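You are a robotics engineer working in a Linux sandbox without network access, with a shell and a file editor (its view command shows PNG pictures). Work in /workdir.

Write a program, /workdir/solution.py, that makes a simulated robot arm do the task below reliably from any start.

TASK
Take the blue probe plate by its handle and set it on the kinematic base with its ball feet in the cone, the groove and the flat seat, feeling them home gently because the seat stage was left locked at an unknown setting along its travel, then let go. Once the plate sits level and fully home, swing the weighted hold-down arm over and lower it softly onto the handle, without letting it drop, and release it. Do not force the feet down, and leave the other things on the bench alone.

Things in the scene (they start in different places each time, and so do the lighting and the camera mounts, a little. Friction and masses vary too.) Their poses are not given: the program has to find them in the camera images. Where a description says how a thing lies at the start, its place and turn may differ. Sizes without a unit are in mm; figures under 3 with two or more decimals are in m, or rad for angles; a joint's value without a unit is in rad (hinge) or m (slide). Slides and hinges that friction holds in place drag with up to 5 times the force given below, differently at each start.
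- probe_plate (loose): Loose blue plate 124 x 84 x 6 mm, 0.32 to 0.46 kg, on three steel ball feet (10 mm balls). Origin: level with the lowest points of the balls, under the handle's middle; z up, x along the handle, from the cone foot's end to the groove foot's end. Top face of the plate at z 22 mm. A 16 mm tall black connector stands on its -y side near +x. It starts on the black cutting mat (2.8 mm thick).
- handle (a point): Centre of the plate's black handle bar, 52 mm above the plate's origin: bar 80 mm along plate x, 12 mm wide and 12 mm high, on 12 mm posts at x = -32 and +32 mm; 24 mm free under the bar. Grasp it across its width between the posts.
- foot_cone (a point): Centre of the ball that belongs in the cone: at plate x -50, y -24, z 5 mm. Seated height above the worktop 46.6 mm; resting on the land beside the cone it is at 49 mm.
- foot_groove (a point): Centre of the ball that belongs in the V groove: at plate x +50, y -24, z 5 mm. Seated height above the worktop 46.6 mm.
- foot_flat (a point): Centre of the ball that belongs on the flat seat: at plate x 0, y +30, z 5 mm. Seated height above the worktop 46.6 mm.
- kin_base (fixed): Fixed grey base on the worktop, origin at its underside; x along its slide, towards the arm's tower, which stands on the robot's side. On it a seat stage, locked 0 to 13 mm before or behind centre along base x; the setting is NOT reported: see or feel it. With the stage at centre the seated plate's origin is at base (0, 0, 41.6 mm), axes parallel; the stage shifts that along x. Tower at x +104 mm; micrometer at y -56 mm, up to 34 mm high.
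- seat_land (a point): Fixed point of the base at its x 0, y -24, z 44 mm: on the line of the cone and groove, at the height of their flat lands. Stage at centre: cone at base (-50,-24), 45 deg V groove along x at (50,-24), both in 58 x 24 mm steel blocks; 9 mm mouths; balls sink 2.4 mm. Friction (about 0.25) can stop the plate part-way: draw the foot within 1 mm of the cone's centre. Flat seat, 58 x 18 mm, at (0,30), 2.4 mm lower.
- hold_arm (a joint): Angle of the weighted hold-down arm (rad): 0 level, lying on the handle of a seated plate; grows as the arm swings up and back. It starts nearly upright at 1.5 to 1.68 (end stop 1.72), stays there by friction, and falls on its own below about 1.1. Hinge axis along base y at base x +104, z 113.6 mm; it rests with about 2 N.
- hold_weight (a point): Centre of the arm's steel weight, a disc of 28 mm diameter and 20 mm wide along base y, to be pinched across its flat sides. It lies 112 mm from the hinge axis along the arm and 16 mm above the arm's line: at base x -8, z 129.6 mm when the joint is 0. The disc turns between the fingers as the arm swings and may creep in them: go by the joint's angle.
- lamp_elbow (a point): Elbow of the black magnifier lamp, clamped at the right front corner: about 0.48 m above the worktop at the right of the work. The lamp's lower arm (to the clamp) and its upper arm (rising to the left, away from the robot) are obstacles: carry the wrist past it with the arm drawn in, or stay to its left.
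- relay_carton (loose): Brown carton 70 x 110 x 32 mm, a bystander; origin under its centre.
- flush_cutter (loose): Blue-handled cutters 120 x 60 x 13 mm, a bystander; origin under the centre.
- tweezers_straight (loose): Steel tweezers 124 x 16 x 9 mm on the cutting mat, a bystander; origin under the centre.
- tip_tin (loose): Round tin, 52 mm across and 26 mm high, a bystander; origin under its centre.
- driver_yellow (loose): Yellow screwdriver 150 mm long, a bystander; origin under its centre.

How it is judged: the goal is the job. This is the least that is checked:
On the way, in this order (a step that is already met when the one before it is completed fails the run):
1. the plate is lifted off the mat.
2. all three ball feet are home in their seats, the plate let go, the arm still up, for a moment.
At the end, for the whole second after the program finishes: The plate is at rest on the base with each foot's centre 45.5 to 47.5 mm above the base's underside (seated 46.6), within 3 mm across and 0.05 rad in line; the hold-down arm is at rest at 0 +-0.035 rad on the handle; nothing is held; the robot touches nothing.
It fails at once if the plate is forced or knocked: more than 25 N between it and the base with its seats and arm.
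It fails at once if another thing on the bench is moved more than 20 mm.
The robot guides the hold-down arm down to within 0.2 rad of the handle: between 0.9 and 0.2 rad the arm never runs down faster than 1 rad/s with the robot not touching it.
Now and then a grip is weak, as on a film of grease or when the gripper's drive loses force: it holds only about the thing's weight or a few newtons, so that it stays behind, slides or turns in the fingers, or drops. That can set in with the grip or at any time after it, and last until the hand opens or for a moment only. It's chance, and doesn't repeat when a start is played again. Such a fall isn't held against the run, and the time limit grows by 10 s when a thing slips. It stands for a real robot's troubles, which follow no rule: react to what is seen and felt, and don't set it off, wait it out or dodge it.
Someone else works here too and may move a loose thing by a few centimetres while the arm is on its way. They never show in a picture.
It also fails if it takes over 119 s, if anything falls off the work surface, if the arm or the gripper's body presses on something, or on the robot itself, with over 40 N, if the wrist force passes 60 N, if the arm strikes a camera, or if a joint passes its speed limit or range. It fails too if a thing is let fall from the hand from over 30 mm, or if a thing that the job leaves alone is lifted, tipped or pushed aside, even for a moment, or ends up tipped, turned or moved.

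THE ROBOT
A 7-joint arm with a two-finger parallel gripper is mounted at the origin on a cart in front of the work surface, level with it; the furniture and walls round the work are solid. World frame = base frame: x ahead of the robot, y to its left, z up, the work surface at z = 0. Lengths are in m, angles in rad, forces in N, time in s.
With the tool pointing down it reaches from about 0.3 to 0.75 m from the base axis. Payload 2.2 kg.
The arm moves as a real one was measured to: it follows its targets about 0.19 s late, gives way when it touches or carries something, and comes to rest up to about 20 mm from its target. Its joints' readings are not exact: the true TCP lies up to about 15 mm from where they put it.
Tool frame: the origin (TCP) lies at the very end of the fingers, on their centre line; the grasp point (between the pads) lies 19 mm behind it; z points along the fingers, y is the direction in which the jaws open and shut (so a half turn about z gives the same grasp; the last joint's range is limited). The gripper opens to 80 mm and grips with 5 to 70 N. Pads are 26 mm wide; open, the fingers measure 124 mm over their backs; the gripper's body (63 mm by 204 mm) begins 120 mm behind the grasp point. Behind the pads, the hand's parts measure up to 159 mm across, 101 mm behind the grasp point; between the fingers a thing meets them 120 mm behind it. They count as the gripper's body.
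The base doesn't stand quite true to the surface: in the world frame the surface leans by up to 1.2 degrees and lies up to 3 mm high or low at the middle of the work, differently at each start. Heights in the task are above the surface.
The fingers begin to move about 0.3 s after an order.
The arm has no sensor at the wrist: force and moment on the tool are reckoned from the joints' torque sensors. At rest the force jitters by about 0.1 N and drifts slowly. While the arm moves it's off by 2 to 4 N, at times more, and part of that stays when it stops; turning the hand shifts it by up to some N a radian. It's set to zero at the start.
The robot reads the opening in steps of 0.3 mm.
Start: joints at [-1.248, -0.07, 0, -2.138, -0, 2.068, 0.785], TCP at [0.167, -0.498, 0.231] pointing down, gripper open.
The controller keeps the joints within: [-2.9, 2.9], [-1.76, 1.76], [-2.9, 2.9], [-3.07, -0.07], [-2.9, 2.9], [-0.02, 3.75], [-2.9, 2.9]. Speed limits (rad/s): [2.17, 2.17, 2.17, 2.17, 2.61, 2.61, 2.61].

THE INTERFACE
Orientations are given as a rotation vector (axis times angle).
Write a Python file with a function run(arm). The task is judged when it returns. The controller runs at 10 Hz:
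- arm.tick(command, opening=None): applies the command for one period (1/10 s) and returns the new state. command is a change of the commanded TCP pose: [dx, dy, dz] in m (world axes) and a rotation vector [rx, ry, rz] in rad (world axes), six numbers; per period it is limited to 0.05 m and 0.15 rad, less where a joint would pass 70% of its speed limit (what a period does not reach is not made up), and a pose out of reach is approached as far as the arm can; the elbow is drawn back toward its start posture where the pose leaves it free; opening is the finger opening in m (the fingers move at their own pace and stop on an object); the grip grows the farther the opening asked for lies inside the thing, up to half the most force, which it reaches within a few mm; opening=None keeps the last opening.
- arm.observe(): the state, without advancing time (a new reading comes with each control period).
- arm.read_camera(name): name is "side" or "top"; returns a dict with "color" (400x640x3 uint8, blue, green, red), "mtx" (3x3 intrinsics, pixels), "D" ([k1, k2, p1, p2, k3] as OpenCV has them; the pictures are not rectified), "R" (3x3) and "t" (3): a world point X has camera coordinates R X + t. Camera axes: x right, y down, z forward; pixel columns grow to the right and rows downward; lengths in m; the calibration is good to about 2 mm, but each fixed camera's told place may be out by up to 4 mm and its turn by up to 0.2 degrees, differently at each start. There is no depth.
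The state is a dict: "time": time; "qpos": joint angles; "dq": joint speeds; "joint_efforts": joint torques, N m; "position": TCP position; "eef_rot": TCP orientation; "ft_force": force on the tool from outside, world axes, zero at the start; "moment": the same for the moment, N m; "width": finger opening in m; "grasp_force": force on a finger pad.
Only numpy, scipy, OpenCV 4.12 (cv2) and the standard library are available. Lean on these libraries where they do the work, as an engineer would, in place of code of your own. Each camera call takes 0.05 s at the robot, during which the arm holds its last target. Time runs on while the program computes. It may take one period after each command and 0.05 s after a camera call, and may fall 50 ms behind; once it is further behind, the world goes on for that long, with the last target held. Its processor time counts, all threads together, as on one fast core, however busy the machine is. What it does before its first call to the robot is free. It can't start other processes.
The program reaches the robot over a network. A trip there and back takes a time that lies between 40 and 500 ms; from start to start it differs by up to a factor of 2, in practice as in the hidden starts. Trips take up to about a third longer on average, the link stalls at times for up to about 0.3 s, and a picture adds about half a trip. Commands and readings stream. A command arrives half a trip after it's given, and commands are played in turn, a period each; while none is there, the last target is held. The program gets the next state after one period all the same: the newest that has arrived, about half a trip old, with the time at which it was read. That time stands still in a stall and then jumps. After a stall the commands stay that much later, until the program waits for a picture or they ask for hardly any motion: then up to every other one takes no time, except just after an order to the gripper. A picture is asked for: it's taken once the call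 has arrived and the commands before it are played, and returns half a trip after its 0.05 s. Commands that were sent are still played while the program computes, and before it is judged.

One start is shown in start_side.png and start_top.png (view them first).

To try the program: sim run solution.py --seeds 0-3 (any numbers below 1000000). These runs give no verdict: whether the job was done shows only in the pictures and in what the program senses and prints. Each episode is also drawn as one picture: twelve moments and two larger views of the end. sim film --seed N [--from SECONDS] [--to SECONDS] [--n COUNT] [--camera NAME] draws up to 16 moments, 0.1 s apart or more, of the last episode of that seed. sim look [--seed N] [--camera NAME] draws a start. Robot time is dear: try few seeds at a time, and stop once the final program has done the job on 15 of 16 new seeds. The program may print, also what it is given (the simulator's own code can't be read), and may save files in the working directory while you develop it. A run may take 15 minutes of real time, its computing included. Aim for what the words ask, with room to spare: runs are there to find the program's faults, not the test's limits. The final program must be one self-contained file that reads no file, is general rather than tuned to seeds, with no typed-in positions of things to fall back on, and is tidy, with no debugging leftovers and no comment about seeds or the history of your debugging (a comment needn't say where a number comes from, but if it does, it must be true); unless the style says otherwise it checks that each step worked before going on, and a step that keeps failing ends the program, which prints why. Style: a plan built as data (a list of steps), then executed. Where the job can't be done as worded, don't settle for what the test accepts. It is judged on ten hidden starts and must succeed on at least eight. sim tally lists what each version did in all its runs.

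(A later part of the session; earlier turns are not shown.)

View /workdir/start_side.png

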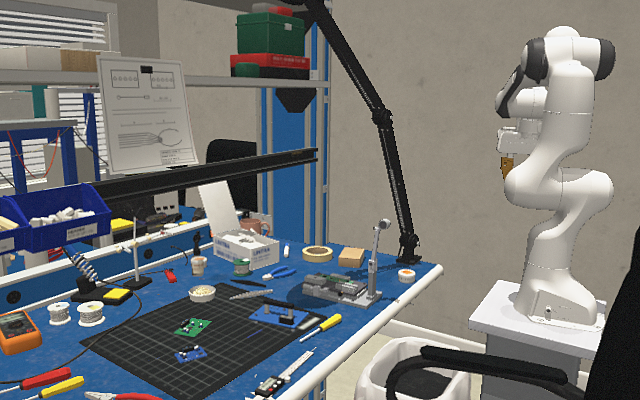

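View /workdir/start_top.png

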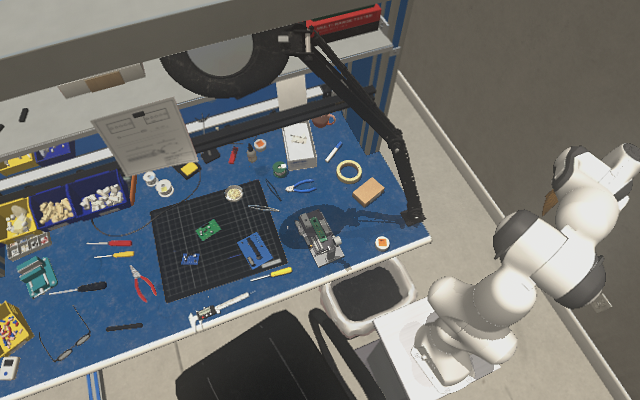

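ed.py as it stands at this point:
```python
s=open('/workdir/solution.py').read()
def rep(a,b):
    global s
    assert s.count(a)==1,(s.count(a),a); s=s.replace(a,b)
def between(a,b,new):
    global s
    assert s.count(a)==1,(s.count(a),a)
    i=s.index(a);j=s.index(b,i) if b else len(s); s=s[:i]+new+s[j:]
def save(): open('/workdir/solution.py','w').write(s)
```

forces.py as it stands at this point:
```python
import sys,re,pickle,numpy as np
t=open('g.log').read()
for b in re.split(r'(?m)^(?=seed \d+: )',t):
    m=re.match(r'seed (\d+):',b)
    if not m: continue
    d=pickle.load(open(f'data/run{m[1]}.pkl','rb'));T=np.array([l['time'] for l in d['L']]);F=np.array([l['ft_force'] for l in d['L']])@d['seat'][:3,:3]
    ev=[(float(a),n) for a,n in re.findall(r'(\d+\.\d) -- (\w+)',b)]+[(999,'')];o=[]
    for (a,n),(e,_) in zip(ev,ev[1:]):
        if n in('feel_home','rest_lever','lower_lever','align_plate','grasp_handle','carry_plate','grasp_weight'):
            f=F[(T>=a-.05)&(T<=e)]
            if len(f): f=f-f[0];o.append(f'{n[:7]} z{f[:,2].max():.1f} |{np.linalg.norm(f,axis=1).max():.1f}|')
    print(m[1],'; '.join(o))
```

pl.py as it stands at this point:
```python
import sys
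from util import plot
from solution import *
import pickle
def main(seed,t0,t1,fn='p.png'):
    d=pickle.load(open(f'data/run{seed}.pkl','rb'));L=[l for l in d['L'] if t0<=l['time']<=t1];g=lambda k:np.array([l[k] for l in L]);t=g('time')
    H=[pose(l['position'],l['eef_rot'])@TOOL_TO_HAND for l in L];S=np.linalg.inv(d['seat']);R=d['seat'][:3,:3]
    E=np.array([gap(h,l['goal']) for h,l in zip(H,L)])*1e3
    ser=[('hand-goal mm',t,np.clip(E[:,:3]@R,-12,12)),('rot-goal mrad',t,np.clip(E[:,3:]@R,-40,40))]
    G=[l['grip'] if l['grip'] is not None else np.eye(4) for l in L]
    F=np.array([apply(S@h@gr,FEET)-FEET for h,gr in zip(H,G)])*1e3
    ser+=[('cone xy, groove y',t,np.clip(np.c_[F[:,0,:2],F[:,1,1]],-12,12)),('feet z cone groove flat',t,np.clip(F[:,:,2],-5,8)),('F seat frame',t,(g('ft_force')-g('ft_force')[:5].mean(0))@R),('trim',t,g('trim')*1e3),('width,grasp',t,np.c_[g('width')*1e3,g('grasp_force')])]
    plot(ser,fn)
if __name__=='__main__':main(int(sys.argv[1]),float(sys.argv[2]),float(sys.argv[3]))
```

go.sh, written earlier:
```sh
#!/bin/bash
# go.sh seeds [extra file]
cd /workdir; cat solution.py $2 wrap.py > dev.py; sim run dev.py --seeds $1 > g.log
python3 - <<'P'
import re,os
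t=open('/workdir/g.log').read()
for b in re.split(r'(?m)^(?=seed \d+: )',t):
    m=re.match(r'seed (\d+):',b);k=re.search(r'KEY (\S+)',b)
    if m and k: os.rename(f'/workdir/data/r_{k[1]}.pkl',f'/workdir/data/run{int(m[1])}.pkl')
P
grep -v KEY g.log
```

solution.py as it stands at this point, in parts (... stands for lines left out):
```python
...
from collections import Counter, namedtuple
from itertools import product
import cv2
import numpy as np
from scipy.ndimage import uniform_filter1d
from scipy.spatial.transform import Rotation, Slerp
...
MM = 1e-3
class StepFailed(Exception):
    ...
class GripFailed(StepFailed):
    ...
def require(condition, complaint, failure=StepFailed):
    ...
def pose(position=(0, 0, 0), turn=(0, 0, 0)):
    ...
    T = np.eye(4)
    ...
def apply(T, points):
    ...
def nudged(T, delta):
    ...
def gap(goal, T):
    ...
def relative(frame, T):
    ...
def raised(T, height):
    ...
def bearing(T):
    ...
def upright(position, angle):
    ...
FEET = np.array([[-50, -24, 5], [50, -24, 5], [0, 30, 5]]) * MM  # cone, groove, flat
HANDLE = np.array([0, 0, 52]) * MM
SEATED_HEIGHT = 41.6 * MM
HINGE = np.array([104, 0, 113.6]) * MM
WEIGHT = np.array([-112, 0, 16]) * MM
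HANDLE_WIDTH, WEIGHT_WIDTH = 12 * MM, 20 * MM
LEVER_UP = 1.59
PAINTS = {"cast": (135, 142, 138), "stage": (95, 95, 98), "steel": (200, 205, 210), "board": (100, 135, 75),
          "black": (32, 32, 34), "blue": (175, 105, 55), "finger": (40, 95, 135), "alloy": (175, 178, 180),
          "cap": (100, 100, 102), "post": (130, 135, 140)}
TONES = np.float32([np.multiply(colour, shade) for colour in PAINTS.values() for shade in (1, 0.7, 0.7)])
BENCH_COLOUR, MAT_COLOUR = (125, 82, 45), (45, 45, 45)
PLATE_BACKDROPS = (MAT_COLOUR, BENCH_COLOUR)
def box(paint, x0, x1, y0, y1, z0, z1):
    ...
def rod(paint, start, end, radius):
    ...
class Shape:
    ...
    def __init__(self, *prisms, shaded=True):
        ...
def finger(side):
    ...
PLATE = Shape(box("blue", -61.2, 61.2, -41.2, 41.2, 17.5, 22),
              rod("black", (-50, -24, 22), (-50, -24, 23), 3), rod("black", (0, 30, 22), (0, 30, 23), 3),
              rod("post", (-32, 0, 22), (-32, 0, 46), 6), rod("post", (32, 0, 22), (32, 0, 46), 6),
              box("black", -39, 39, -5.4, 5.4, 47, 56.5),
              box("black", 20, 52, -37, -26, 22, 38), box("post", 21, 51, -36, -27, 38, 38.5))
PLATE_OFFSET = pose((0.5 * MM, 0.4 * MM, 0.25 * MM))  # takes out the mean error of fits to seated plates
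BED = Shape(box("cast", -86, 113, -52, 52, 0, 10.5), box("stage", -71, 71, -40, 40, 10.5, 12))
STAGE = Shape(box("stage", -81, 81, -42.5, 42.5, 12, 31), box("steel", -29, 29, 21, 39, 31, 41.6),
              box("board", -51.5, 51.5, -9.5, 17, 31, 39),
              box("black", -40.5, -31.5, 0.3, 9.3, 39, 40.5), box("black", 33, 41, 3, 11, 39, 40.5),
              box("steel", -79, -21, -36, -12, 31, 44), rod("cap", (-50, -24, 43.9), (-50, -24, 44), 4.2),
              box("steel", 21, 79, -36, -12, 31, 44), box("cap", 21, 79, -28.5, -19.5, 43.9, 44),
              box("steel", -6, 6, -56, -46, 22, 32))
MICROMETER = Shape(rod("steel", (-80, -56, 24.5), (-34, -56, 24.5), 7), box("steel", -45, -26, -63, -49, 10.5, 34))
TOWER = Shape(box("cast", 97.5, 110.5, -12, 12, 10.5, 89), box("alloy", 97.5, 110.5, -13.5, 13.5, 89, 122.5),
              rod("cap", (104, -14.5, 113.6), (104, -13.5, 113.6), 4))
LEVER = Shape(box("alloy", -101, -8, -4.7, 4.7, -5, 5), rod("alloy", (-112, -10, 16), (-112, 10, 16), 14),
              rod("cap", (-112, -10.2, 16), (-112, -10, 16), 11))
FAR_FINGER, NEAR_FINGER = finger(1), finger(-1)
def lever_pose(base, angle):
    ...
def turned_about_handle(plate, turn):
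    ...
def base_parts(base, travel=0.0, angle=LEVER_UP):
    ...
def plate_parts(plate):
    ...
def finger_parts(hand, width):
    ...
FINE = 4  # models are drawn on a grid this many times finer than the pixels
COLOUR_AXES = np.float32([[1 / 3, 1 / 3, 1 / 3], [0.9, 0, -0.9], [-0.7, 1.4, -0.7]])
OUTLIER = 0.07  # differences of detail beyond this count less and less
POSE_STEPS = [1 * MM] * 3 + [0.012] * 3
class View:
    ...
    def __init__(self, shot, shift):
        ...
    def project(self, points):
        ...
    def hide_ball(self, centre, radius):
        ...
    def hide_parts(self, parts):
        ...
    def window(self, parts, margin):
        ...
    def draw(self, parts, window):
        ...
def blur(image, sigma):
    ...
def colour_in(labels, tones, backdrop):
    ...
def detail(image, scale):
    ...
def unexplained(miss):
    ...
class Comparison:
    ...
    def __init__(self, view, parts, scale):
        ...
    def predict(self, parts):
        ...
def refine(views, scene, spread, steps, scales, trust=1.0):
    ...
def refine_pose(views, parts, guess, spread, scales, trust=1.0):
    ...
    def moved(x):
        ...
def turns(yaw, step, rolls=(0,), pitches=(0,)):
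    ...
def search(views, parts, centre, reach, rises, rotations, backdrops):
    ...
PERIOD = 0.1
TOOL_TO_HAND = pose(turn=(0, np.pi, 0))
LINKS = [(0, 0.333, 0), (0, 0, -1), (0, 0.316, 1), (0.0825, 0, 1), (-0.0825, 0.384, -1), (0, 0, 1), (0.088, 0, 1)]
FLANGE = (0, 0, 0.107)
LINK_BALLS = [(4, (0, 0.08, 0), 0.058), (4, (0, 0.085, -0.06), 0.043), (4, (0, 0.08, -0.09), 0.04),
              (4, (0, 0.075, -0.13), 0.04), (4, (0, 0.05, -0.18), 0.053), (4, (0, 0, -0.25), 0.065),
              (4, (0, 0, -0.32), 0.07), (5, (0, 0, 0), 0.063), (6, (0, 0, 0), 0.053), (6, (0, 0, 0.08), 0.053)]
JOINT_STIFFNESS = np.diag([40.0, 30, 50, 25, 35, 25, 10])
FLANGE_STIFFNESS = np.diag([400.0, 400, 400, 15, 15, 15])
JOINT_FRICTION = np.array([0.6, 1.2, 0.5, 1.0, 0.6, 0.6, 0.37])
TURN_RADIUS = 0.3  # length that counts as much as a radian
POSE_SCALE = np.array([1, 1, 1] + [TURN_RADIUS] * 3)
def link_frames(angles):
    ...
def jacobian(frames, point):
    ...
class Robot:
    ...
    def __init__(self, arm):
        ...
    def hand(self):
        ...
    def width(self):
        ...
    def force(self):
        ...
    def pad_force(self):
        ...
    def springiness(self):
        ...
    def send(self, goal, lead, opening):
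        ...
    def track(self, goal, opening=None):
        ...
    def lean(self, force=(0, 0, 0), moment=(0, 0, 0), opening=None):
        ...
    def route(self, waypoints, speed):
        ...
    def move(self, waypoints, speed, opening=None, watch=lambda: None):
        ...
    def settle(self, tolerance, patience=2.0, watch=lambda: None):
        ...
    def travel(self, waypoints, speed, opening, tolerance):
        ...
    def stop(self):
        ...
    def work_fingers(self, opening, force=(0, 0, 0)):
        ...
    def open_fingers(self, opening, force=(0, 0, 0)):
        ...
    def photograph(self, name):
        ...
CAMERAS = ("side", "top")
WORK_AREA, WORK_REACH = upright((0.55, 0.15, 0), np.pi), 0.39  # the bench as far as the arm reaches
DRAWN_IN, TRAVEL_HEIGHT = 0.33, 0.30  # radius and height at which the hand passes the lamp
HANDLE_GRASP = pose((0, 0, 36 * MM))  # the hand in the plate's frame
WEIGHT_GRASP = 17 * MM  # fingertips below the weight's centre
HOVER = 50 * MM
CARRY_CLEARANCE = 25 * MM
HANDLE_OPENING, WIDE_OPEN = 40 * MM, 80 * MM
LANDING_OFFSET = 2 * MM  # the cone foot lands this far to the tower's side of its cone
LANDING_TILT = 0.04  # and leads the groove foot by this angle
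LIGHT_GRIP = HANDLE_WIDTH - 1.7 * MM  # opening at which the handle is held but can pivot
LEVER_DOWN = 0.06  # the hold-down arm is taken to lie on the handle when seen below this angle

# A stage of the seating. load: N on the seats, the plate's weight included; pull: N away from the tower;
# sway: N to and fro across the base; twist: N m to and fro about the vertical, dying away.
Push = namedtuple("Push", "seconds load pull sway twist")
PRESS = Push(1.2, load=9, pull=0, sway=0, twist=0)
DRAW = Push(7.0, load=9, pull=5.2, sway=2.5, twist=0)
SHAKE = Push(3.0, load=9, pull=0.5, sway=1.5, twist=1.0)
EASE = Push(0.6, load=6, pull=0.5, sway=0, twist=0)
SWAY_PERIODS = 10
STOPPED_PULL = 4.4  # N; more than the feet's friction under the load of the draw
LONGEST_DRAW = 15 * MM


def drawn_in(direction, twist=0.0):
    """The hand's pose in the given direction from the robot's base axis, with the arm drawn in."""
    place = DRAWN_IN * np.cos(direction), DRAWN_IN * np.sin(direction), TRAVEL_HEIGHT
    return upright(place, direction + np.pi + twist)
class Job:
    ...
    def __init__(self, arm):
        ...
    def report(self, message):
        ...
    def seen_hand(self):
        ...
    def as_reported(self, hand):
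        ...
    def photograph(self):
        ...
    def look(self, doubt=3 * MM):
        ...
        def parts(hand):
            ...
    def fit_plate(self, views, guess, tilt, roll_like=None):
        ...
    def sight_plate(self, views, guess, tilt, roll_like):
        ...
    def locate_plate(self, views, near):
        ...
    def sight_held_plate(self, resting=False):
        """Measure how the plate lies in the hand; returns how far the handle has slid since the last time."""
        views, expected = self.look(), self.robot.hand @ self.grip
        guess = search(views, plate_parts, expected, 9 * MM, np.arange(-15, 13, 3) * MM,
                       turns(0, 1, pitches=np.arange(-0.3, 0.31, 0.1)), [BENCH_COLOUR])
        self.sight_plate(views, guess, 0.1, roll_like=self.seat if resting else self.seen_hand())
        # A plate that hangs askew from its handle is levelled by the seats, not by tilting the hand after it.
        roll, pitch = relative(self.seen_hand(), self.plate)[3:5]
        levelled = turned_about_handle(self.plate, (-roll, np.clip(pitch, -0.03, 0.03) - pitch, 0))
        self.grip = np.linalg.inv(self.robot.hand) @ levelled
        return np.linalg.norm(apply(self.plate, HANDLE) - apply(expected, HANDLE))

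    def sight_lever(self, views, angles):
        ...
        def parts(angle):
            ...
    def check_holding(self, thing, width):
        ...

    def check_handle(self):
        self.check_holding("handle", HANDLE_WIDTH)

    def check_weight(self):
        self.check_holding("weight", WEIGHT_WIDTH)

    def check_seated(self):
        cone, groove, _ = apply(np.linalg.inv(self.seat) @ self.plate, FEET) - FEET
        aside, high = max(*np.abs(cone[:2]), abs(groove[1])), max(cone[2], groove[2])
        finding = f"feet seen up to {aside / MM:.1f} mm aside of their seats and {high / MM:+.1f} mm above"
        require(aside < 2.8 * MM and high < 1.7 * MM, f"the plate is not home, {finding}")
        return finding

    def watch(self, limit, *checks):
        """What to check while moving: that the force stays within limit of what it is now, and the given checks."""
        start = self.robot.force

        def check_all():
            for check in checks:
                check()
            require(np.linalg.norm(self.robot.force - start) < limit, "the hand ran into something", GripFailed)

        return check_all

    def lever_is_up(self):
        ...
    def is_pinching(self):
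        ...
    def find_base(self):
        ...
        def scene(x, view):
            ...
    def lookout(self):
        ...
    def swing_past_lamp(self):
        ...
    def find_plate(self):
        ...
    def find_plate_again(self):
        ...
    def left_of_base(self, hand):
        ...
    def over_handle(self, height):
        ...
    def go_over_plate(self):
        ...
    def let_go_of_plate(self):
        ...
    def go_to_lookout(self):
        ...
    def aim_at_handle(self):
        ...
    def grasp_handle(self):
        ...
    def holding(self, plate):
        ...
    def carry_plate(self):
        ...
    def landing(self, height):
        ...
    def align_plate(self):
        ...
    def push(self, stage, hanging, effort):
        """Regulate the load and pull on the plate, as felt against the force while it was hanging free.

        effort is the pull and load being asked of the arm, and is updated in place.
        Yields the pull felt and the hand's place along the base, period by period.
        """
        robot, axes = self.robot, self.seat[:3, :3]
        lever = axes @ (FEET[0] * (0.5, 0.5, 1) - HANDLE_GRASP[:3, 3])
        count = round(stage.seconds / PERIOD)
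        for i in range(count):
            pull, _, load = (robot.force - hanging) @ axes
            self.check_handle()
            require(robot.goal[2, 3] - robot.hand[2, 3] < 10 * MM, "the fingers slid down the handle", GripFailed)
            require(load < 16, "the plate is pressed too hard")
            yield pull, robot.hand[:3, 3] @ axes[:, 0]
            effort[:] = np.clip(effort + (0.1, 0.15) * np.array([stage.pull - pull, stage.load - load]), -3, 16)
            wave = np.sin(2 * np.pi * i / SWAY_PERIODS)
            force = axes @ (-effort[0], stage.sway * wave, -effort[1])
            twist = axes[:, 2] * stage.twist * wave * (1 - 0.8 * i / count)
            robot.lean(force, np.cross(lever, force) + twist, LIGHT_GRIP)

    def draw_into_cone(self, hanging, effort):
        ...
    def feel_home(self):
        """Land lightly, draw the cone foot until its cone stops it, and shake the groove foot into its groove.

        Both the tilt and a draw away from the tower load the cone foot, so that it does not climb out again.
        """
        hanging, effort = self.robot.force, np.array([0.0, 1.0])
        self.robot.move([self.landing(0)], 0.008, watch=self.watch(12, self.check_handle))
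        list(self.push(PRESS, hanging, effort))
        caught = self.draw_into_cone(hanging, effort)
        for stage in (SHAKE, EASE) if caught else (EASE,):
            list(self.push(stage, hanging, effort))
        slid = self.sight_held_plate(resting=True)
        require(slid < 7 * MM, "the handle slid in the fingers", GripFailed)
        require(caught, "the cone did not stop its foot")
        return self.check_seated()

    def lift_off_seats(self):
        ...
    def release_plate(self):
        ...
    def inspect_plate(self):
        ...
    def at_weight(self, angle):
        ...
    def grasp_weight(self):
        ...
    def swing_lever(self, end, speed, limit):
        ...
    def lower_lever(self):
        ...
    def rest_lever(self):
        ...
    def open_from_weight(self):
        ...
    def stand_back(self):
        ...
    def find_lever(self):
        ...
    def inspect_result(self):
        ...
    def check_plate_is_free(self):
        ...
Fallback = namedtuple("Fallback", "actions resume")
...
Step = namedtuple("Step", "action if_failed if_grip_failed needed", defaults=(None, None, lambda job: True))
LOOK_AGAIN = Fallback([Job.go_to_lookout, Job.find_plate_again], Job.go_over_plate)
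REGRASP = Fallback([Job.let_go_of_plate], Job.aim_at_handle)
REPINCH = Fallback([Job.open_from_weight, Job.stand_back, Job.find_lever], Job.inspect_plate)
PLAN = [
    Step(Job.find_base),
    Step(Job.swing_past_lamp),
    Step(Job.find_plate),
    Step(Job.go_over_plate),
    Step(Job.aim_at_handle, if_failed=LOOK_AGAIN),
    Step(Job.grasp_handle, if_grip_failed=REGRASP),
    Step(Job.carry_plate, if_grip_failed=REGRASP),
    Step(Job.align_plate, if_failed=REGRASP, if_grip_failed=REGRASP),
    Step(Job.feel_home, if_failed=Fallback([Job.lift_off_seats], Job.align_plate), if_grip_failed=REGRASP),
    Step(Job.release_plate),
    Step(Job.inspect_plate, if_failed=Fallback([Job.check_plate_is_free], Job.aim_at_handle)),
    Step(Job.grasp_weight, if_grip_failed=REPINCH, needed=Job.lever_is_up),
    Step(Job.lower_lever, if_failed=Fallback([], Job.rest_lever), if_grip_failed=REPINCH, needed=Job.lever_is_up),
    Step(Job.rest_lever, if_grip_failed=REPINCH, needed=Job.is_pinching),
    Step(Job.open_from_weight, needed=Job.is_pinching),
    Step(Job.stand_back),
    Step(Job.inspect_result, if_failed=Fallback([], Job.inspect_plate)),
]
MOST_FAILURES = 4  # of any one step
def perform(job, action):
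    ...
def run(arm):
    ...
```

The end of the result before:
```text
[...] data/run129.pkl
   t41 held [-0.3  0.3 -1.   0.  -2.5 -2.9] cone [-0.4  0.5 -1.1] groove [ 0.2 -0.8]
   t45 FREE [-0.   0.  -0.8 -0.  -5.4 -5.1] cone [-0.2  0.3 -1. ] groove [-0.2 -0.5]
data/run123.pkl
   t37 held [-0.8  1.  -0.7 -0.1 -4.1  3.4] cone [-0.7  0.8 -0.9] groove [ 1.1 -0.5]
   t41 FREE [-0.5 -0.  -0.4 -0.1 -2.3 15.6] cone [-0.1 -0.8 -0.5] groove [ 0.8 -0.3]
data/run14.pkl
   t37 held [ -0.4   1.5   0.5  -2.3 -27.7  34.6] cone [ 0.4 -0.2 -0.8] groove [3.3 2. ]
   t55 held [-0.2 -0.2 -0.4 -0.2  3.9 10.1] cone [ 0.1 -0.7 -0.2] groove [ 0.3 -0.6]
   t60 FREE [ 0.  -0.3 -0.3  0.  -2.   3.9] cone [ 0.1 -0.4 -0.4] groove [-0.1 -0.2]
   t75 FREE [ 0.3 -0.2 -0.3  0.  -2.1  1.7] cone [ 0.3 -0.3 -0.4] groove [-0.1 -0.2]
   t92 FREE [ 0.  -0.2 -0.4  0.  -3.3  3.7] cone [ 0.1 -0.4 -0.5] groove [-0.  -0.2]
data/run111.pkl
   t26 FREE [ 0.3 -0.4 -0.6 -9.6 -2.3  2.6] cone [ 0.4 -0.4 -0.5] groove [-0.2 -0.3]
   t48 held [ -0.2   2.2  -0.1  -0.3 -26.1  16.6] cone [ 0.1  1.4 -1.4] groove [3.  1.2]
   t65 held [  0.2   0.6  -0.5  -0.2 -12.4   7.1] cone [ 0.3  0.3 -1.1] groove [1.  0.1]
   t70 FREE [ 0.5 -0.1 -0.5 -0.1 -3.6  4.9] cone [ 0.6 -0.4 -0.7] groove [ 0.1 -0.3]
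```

```bash
cd /workdir && cat > e2.py <<'E'
from ed import rep,between,save
between('# A stage of the seating.','SWAY_PERIODS = 10','''# A stage of the seating. load: N on the seats, the plate's weight included; pull: N away from the tower;
# sway: N to and fro across the base; twist: N m to and fro about the vertical; fade: the share of both that dies away.
Push = namedtuple("Push", "seconds load pull sway twist fade", defaults=(0, 0, 0))
PRESS = Push(1.2, load=9, pull=0)
DRAW = Push(7.0, load=9, pull=5.2, sway=2.5)
SHAKE = Push(3.5, load=9, pull=0.5, sway=4.5, twist=1.0, fade=0.8)
EASE = Push(0.6, load=6, pull=0.5)
''')
rep('''STOPPED_PULL = 4.4  # N; more than the feet's friction under the load of the draw
''','''FEET_FRICTION = 0.25 * DRAW.load
STOPPED_PULL = 4.4  # N; well over the feet's friction
''')
rep('''            wave = np.sin(2 * np.pi * i / SWAY_PERIODS)
            force = axes @ (-effort[0], stage.sway * wave, -effort[1])
            twist = axes[:, 2] * stage.twist * wave * (1 - 0.8 * i / count)
            robot.lean(force, np.cross(lever, force) + twist, LIGHT_GRIP)
''','''            wave = -np.sin(2 * np.pi * i / SWAY_PERIODS) * (1 - stage.fade * i / count)
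            # The pull that the cone bears is aimed at the cone foot, or it would swing the plate out of the groove.
            aim = -max(pull - FEET_FRICTION, 0) * FEET[0, 1] / FEET[0, 0]
            force = axes @ (-effort[0], aim + stage.sway * wave, -effort[1])
            robot.lean(force, np.cross(lever, force) + axes[:, 2] * stage.twist * wave, LIGHT_GRIP)
''')
rep('''        caught = self.draw_into_cone(hanging, effort)
''','''        caught = self.draw_into_cone(hanging, effort)
        effort[0] = 2.0
''')
between('    def check_seated(self):','    def watch(self','''    def check_seated(self):
        cone, groove, _ = apply(np.linalg.inv(self.seat) @ self.plate, FEET) - FEET
        aside, high, slope = max(*np.abs(cone[:2]), abs(groove[1])), max(cone[2], groove[2]), groove[2] - cone[2]
        finding = f"feet seen within {aside / MM:.1f} mm of their seats, {cone[2] / MM:+.1f}/{groove[2] / MM:+.1f} mm up"
        require(aside < 2.8 * MM and high < 1.7 * MM and slope < 1.5 * MM, f"the plate is not home, {finding}")
        return finding

''')
save()
E
python3 e2.py; awk 'length>120{print FILENAME": "FNR}' solution.py
cat > xs.py <<'E'

_off=[0.0]
_land=Job.landing
Job.landing=lambda s,h: pose(s.seat[:3,1]*_off[0]*MM)@_land(s,h)
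def cycles(job):
    for o in OFFS:
        _off[0]=o; print('OFFSET',o)
        try:
            print('-- align_plate'); job.align_plate(); print('-- feel_home'); print('OK',job.feel_home())
        except StepFailed as e: print('FAIL',e)
        print('-- lift');job.lift_off_seats()
PLAN[:]=PLAN[:7]+[Step(cycles)]
E
(cat xs.py; echo "OFFS=[0,1.5,-1.5,2.2]") > xi.py; ./go.sh 14,111 xi.py | grep -vE " -- "; python3 forces.py
```

```text
solution.py: 649
seed 14: ran (99.23 s, 4.13 s of it while the program computed)
  peaks (forces smoothed over 0.04 s; joint_speed as a share of its limit): {'wrist_N': 10.89, 'joint_speed': 0.5}
  printed:
    7.0 plate [  47.3 -200.   -38.    11.5   -7.6 -569. ] 0.88
    11.7 plate [  46.3 -200.4  -38.2   -4.8    3.7 -556.3] 0.86
    20.4 OFFSET 0
    21.4 plate [  1.   -4.4  25.5 -10.3  -7.3  11.1] 0.84
    24.8 plate [  1.8  -0.4  11.1   0.9 -49.    1.1] 0.84
    37.7 plate [-0.  -0.  -0.4 -0.1 -4.3  6. ] 0.86
    37.7 OK feet seen within 0.3 mm of their seats, -0.6/-0.1 mm up
    41.1 OFFSET 1.5
    42.0 plate [  3.3   0.2  14.4   3.3 -59.9 -12.5] 0.86
    45.1 plate [  2.5   1.   12.1  -2.5 -37.6   2.8] 0.85
    57.4 plate [ 0.  -0.  -0.3 -0.2 -3.2  7.4] 0.86
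    57.4 OK feet seen within 0.4 mm of their seats, -0.5/-0.2 mm up
    60.7 OFFSET -1.5
    61.6 plate [  3.2   2.6  14.5   4.4 -52.2 -14.5] 0.88
    64.2 plate [  2.   -1.4  10.4  -1.1 -43.5  -3.1] 0.84
    75.2 plate [ 0.3 -0.3 -0.2 -0.  -8.   2.6] 0.86
    75.2 OK feet seen within 0.4 mm of their seats, -0.6/+0.2 mm up
    78.3 OFFSET 2.2
    79.3 plate [  1.5  -1.7  14.5   3.2 -35.5  12.8] 0.85
    82.2 plate [  2.1   2.4  12.    0.4 -37.8   2.4] 0.86
    94.5 plate [ 0.1 -0.1 -0.3 -0.2 -6.   7.1] 0.87
    94.5 OK feet seen within 0.5 mm of their seats, -0.6/+0.0 mm up
    97.7  97.7 s  Done: the plate is seated and the hold-down arm rests on its handle.
seed 111: ran (91.47 s, 4.11 s of it while the program computed)
  peaks (forces smoothed over 0.04 s; joint_speed as a share of its limit): {'wrist_N': 13.44, 'joint_speed': 0.5}
  printed:
    7.0 plate [  -8.1 -275.5  -38.6   -1.8    0.1  119.7] 0.91
    11.7 plate [  -8.2 -276.1  -38.6  -11.8    4.9  127.4] 0.91
    21.8 OFFSET 0
    22.7 plate [ 0.1  1.9 25.4 -1.2 -3.3 -1.7] 0.91
    26.2 plate [  1.5  -0.5  10.8   0.5 -50.1   2.9] 0.88
    37.0 plate [ 0.3  0.3 -0.8 -0.1 -5.4  2.8] 0.9
    37.0 OK feet seen within 0.5 mm of their seats, -1.1/-0.6 mm up
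    40.0 OFFSET 1.5
    40.9 plate [  3.3  -0.1  16.7   1.9 -44.1  -9.7] 0.89
    43.5 plate [  2.    1.3  11.    0.  -40.5  10.8] 0.88
    54.0 plate [ 0.3  0.7 -0.9  0.  -8.2 -3.8] 0.9
    54.0 OK feet seen within 0.9 mm of their seats, -1.3/-0.5 mm up
    57.2 OFFSET -1.5
    58.3 plate [ -0.2  -0.   12.7  -3.1  16.  -14.2] 0.87
    61.0 plate [-0.1 -1.5 12.7 -0.7 18.3  0.8] 0.87
    68.8 plate [-17.3  -0.2  -0.1  -0.1  12.1  23.8] 0.89
    68.8 FAIL the cone did not stop its foot
    72.1 OFFSET 2.2
    73.0 plate [  0.7  -0.2  14.    6.6   1.  -13. ] 0.88
    76.1 plate [ 0.1  2.7 13.3  0.1  1.8 -1.8] 0.88
    87.0 plate [ 0.2  0.4 -0.7 -0.  -8.5  0.3] 0.9
    87.0 OK feet seen within 0.5 mm of their seats, -1.2/-0.3 mm up
    89.9  89.9 s  Done: the plate is seated and the hold-down arm rests on its handle.
seed 14 drawn, picture: /workdir/pics/film_83_14.png
seed 111 drawn, picture: /workdir/pics/film_83_111.png
2 run
14 grasp_h z2.6 |3.9|; carry_p z1.0 |6.5|; align_p z2.4 |2.7|; feel_ho z11.0 |11.7|; align_p z0.4 |2.3|; feel_ho z12.1 |13.3|; align_p z1.4 |2.2|; feel_ho z13.0 |14.7|; align_p z3.6 |3.7|; feel_ho z12.0 |14.1|
111 grasp_h z1.3 |4.4|; carry_p z0.1 |7.5|; align_p z2.8 |3.7|; feel_ho z13.5 |14.8|; align_p z3.6 |3.8|; feel_ho z12.2 |13.9|; align_p z1.6 |1.8|; feel_ho z14.3 |15.3|; align_p z0.1 |2.0|; feel_ho z13.9 |15.2|
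```

```bash
cd /workdir && python3 pl.py 111 27 37 && cp p.png p1.png && python3 pl.py 111 62 69
```

View /workdir/p1.png

View /workdir/p.png

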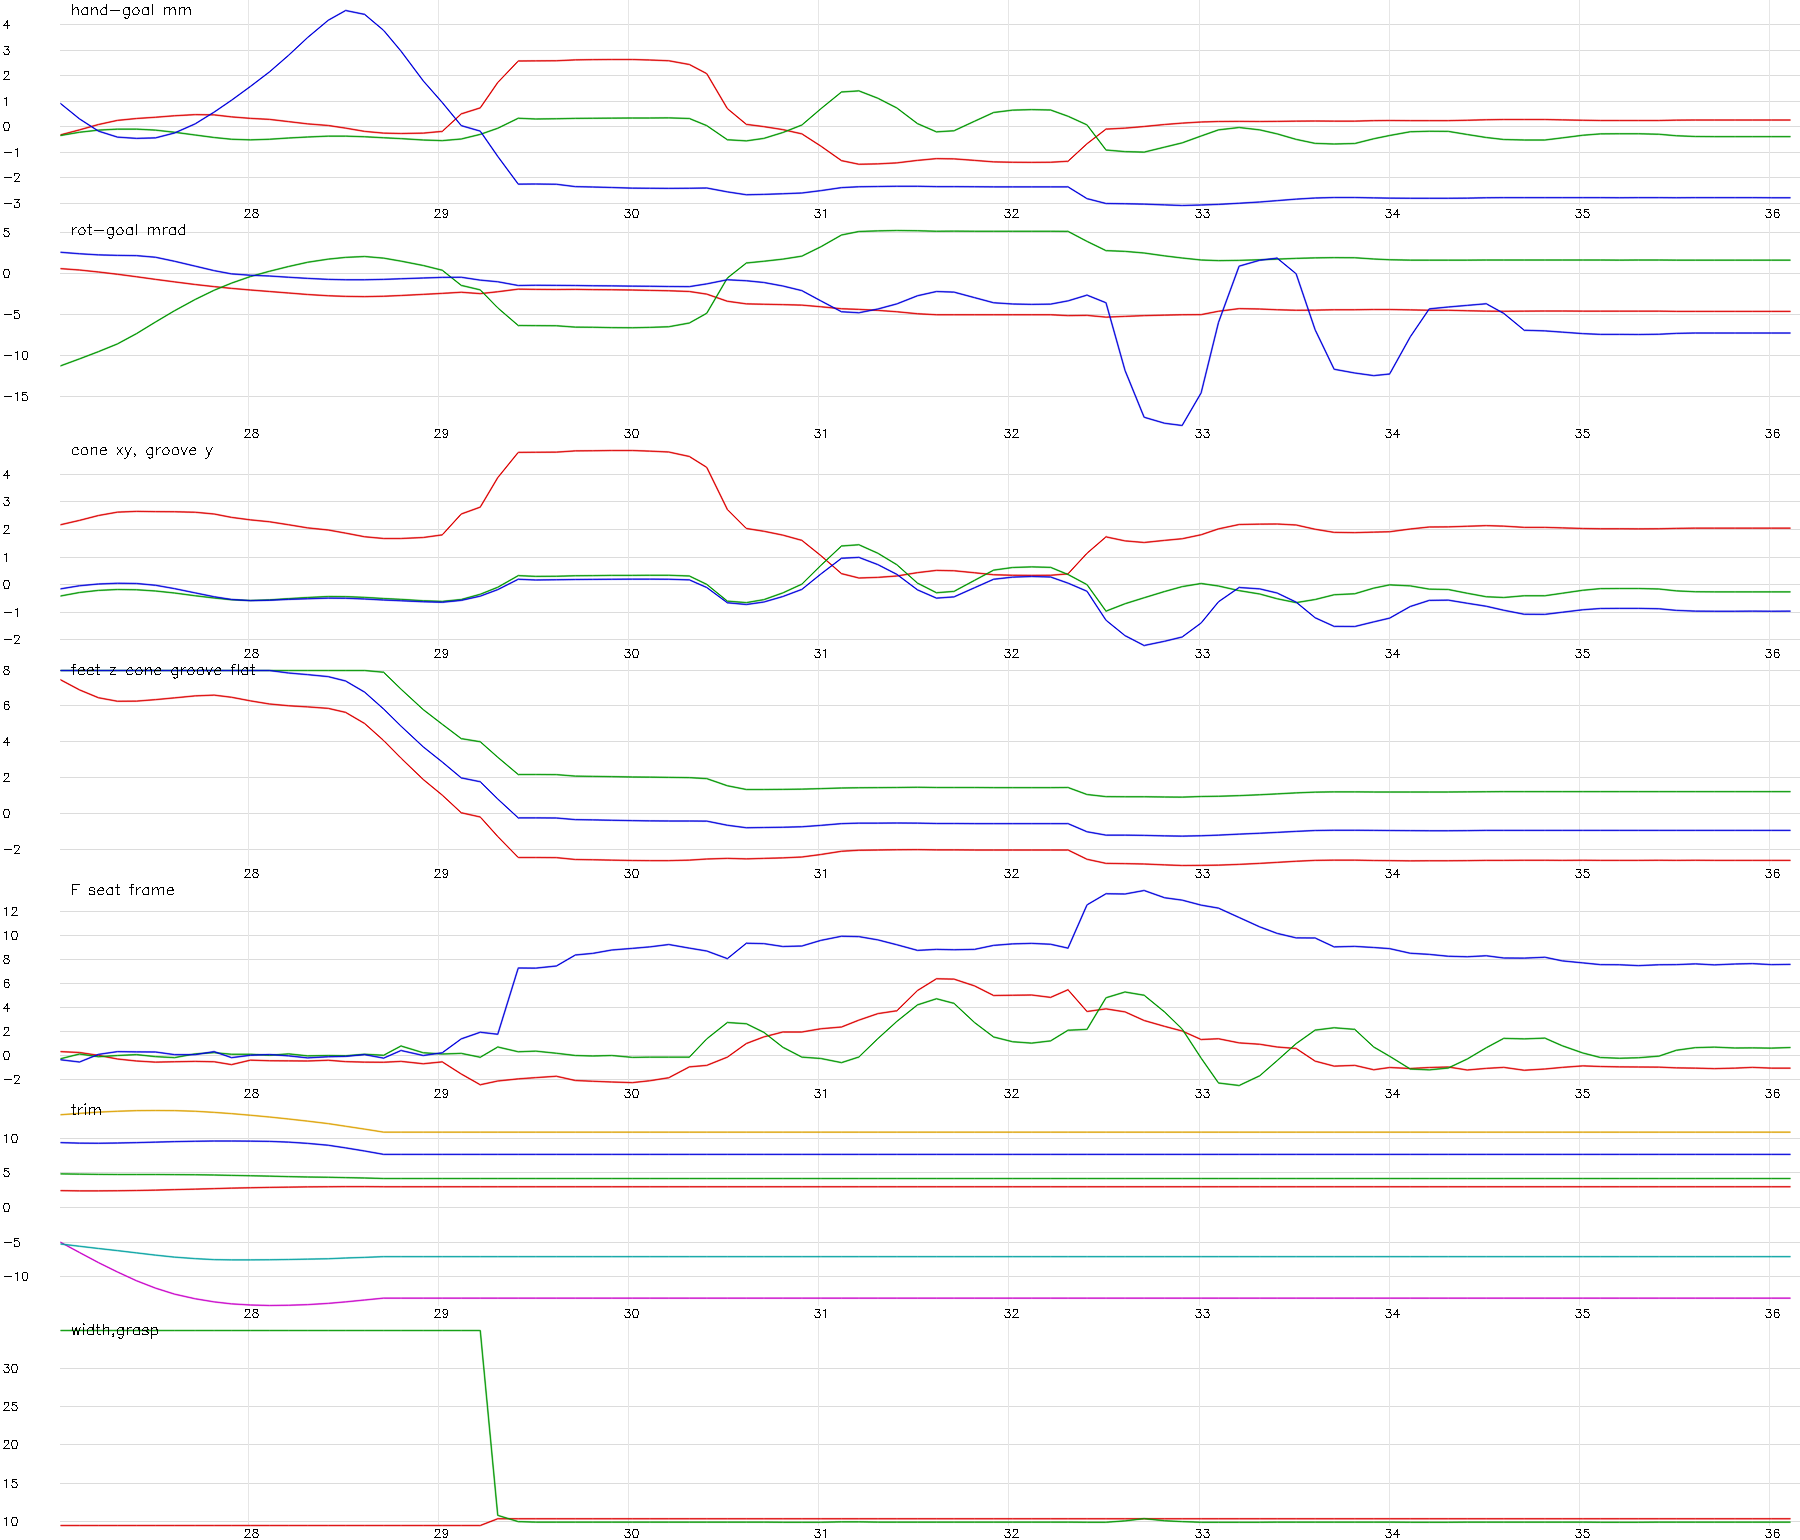

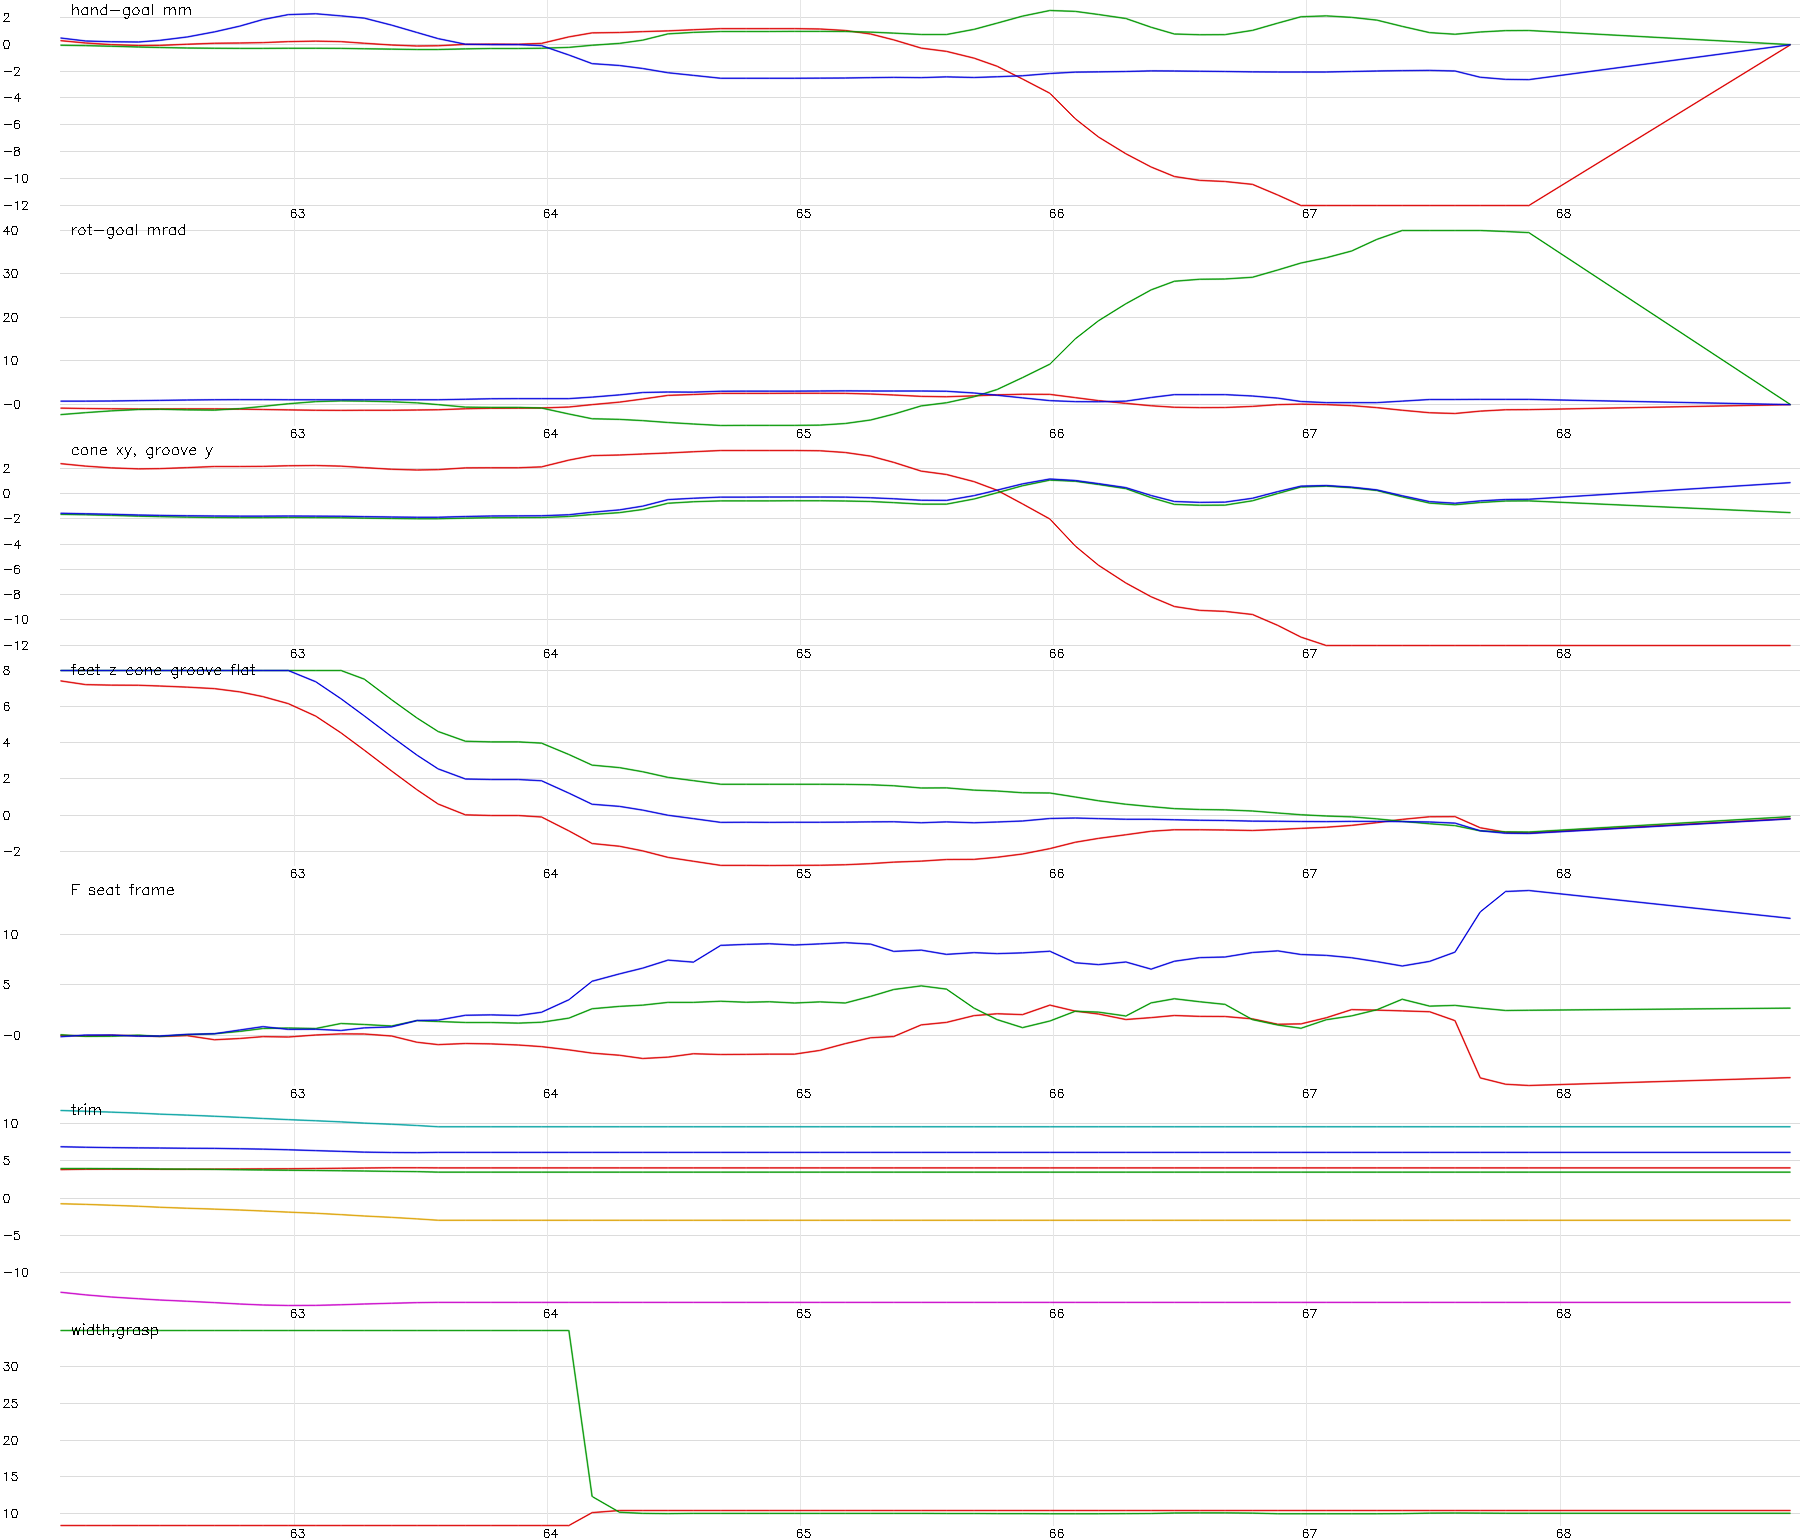

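```bash
cd /workdir && cat > e3.py <<'E'
from ed import rep,between,save
rep('''        effort[0] = 2.0
''','')
rep('''SHAKE = Push(3.5, load=9,''','''RELAX = Push(0.9, load=8, pull=0)
SHAKE = Push(3.0, load=8.5,''')
rep('for stage in (SHAKE, EASE) if caught else (EASE,):','for stage in (RELAX, SHAKE, EASE) if caught else (EASE,):')
rep('''        # A plate that hangs askew from its handle is levelled by the seats, not by tilting the hand after it.
''','''        # The hand tilts only a little after a plate that hangs askew, least towards the tower; the seats do the rest.
''')
rep('np.clip(pitch, -0.03, 0.03)','np.clip(pitch, -0.03, 0.1)')
rep('''        finding = f"feet seen within {aside / MM:.1f} mm of their seats, {cone[2] / MM:+.1f}/{groove[2] / MM:+.1f} mm up"
''','''        finding = f"cone and groove feet {cone[2] / MM:+.1f}, {groove[2] / MM:+.1f} mm high, {aside / MM:.1f} mm aside"
''')
save()
E
python3 e3.py; awk 'length>120{print FILENAME": "FNR}' solution.py
(cat xs.py; echo "OFFS=[1.5,-2.2,2.2,-1.5]") > xi.py; ./go.sh 111,8 xi.py | grep -vE " -- "; python3 forces.py
```

```text
seed 111: ran (92.33 s, 3.99 s of it while the program computed)
  peaks (forces smoothed over 0.04 s; joint_speed as a share of its limit): {'wrist_N': 10.49, 'joint_speed': 0.5}
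  printed:
    6.9 plate [  -7.9 -275.6  -38.5   -0.4   -0.4  117. ] 0.91
    11.5 plate [  -8.1 -276.1  -38.5  -10.6    5.   128.4] 0.91
    19.8 OFFSET 1.5
    20.7 plate [ 0.2  2.3 25.3  2.4 -5.8  1.5] 0.91
    23.8 plate [  2.3   0.8  11.3   0.5 -48.3  -2.2] 0.88
    36.4 plate [ 0.3  0.3 -0.6 -0.  -9.2  1.8] 0.9
    36.4 OK cone and groove feet -1.1, -0.1 mm high, 0.4 mm aside
    39.3 OFFSET -2.2
    40.2 plate [  2.2   0.4  15.5  -2.1 -43.2   8.2] 0.88
    43.2 plate [  2.5  -2.6  12.6  -1.5 -40.5   1.3] 0.88
    54.7 plate [-9.4 -0.5  0.2 -0.2  8.5 24.3] 0.88
    54.7 FAIL the plate is not home, cone and groove feet +0.6, -0.2 mm high, 8.8 mm aside
    58.1 OFFSET 2.2
    59.0 plate [  4.2  -3.5  15.2   2.1 -52.3 -21.4] 0.88
    61.6 plate [  1.9   1.7  11.2  -1.7 -42.7  -1.9] 0.86
    73.0 plate [  0.3   1.1  -0.4  -0.1 -20.7   5.2] 0.89
    73.0 FAIL the plate is not home, cone and groove feet -1.4, +0.7 mm high, 1.3 mm aside
    75.9 OFFSET -1.5
    76.8 plate [  2.7   2.4  15.    0.1 -50.4  -1.6] 0.88
    79.6 plate [  2.7  -1.9  12.2  -1.3 -39.2   3.6] 0.87
    87.5 plate [-18.1   0.3  -0.1  -0.    4.6  13.1] 0.89
    87.5 FAIL the cone did not stop its foot
    90.8  90.8 s  Done: the plate is seated and the hold-down arm rests on its handle.
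seed 8: ran (100.58 s, 4.08 s of it while the program computed)
  peaks (forces smoothed over 0.04 s; joint_speed as a share of its limit): {'wrist_N': 10.77, 'joint_speed': 0.5}; upsets: ['probe_plate was moved 16 mm at 10.4 s']
  printed:
    8.2 plate [ -42.  -177.4  -38.8    7.6   -5.1 -449.8] 0.9
    13.5 plate [ -53.3 -189.3  -39.    -3.9    0.3 -450.1] 0.86
    23.3 OFFSET 1.5
    24.2 plate [  4.5   0.4  28.2  -7.6   3.  -20.2] 0.86
    27.8 plate [ -0.2   1.1  10.6   2.1 -28.2  12.8] 0.85
    39.8 plate [-0.4 -0.5  0.1 -0.3  9.  14. ] 0.87
    39.8 OK cone and groove feet +0.5, -0.4 mm high, 1.2 mm aside
    42.7 OFFSET -2.2
    43.7 plate [  1.9   1.2  15.    1.4 -56.9 -14.1] 0.88
    46.8 plate [  1.5  -2.9  12.1  -5.2 -30.8  -7.9] 0.87
    59.4 plate [-0.3 -0.2 -0.2 -0.2  2.2  8.6] 0.9
    59.4 OK cone and groove feet -0.0, -0.3 mm high, 0.6 mm aside
    62.3 OFFSET 2.2
    63.2 plate [-2.5 -2.6 13.2  5.2 38.3 -1.2] 0.89
    66.3 plate [-2.1  3.2 11.4  1.3 35.7 -6.3] 0.9
    78.0 plate [ 0.   0.  -0.3 -0.1 -0.   4.3] 0.91
    78.0 OK cone and groove feet -0.3, -0.3 mm high, 0.3 mm aside
    80.9 OFFSET -1.5
    81.8 plate [-0.6 -0.8 13.9 -7.9 20.1 14.4] 0.89
    84.9 plate [ 1.1 -1.3 12.6  0.  10.9 -6.6] 0.89
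    96.0 plate [ 0.  -0.2 -0.2 -0.1  1.8  6.6] 0.91
    96.0 OK cone and groove feet -0.1, -0.3 mm high, 0.6 mm aside
    99.0  99.0 s  Done: the plate is seated and the hold-down arm rests on its handle.
seed 8 drawn, picture: /workdir/pics/film_85_8.png
seed 111 drawn, picture: /workdir/pics/film_85_111.png
2 run
111 grasp_h z1.6 |3.8|; carry_p z0.5 |7.9|; align_p z0.5 |2.0|; feel_ho z10.9 |12.6|; align_p z2.7 |3.0|; feel_ho z10.0 |11.4|; align_p z2.7 |3.2|; feel_ho z10.2 |11.3|; align_p z0.1 |2.4|; feel_ho z9.6 |10.0|
8 grasp_h z3.1 |3.2|; carry_p z0.1 |5.4|; align_p z1.5 |1.8|; feel_ho z10.8 |12.2|; align_p z2.3 |3.0|; feel_ho z10.5 |11.9|; align_p z2.7 |2.7|; feel_ho z10.9 |12.1|; align_p z1.7 |1.9|; feel_ho z11.4 |13.1|
```

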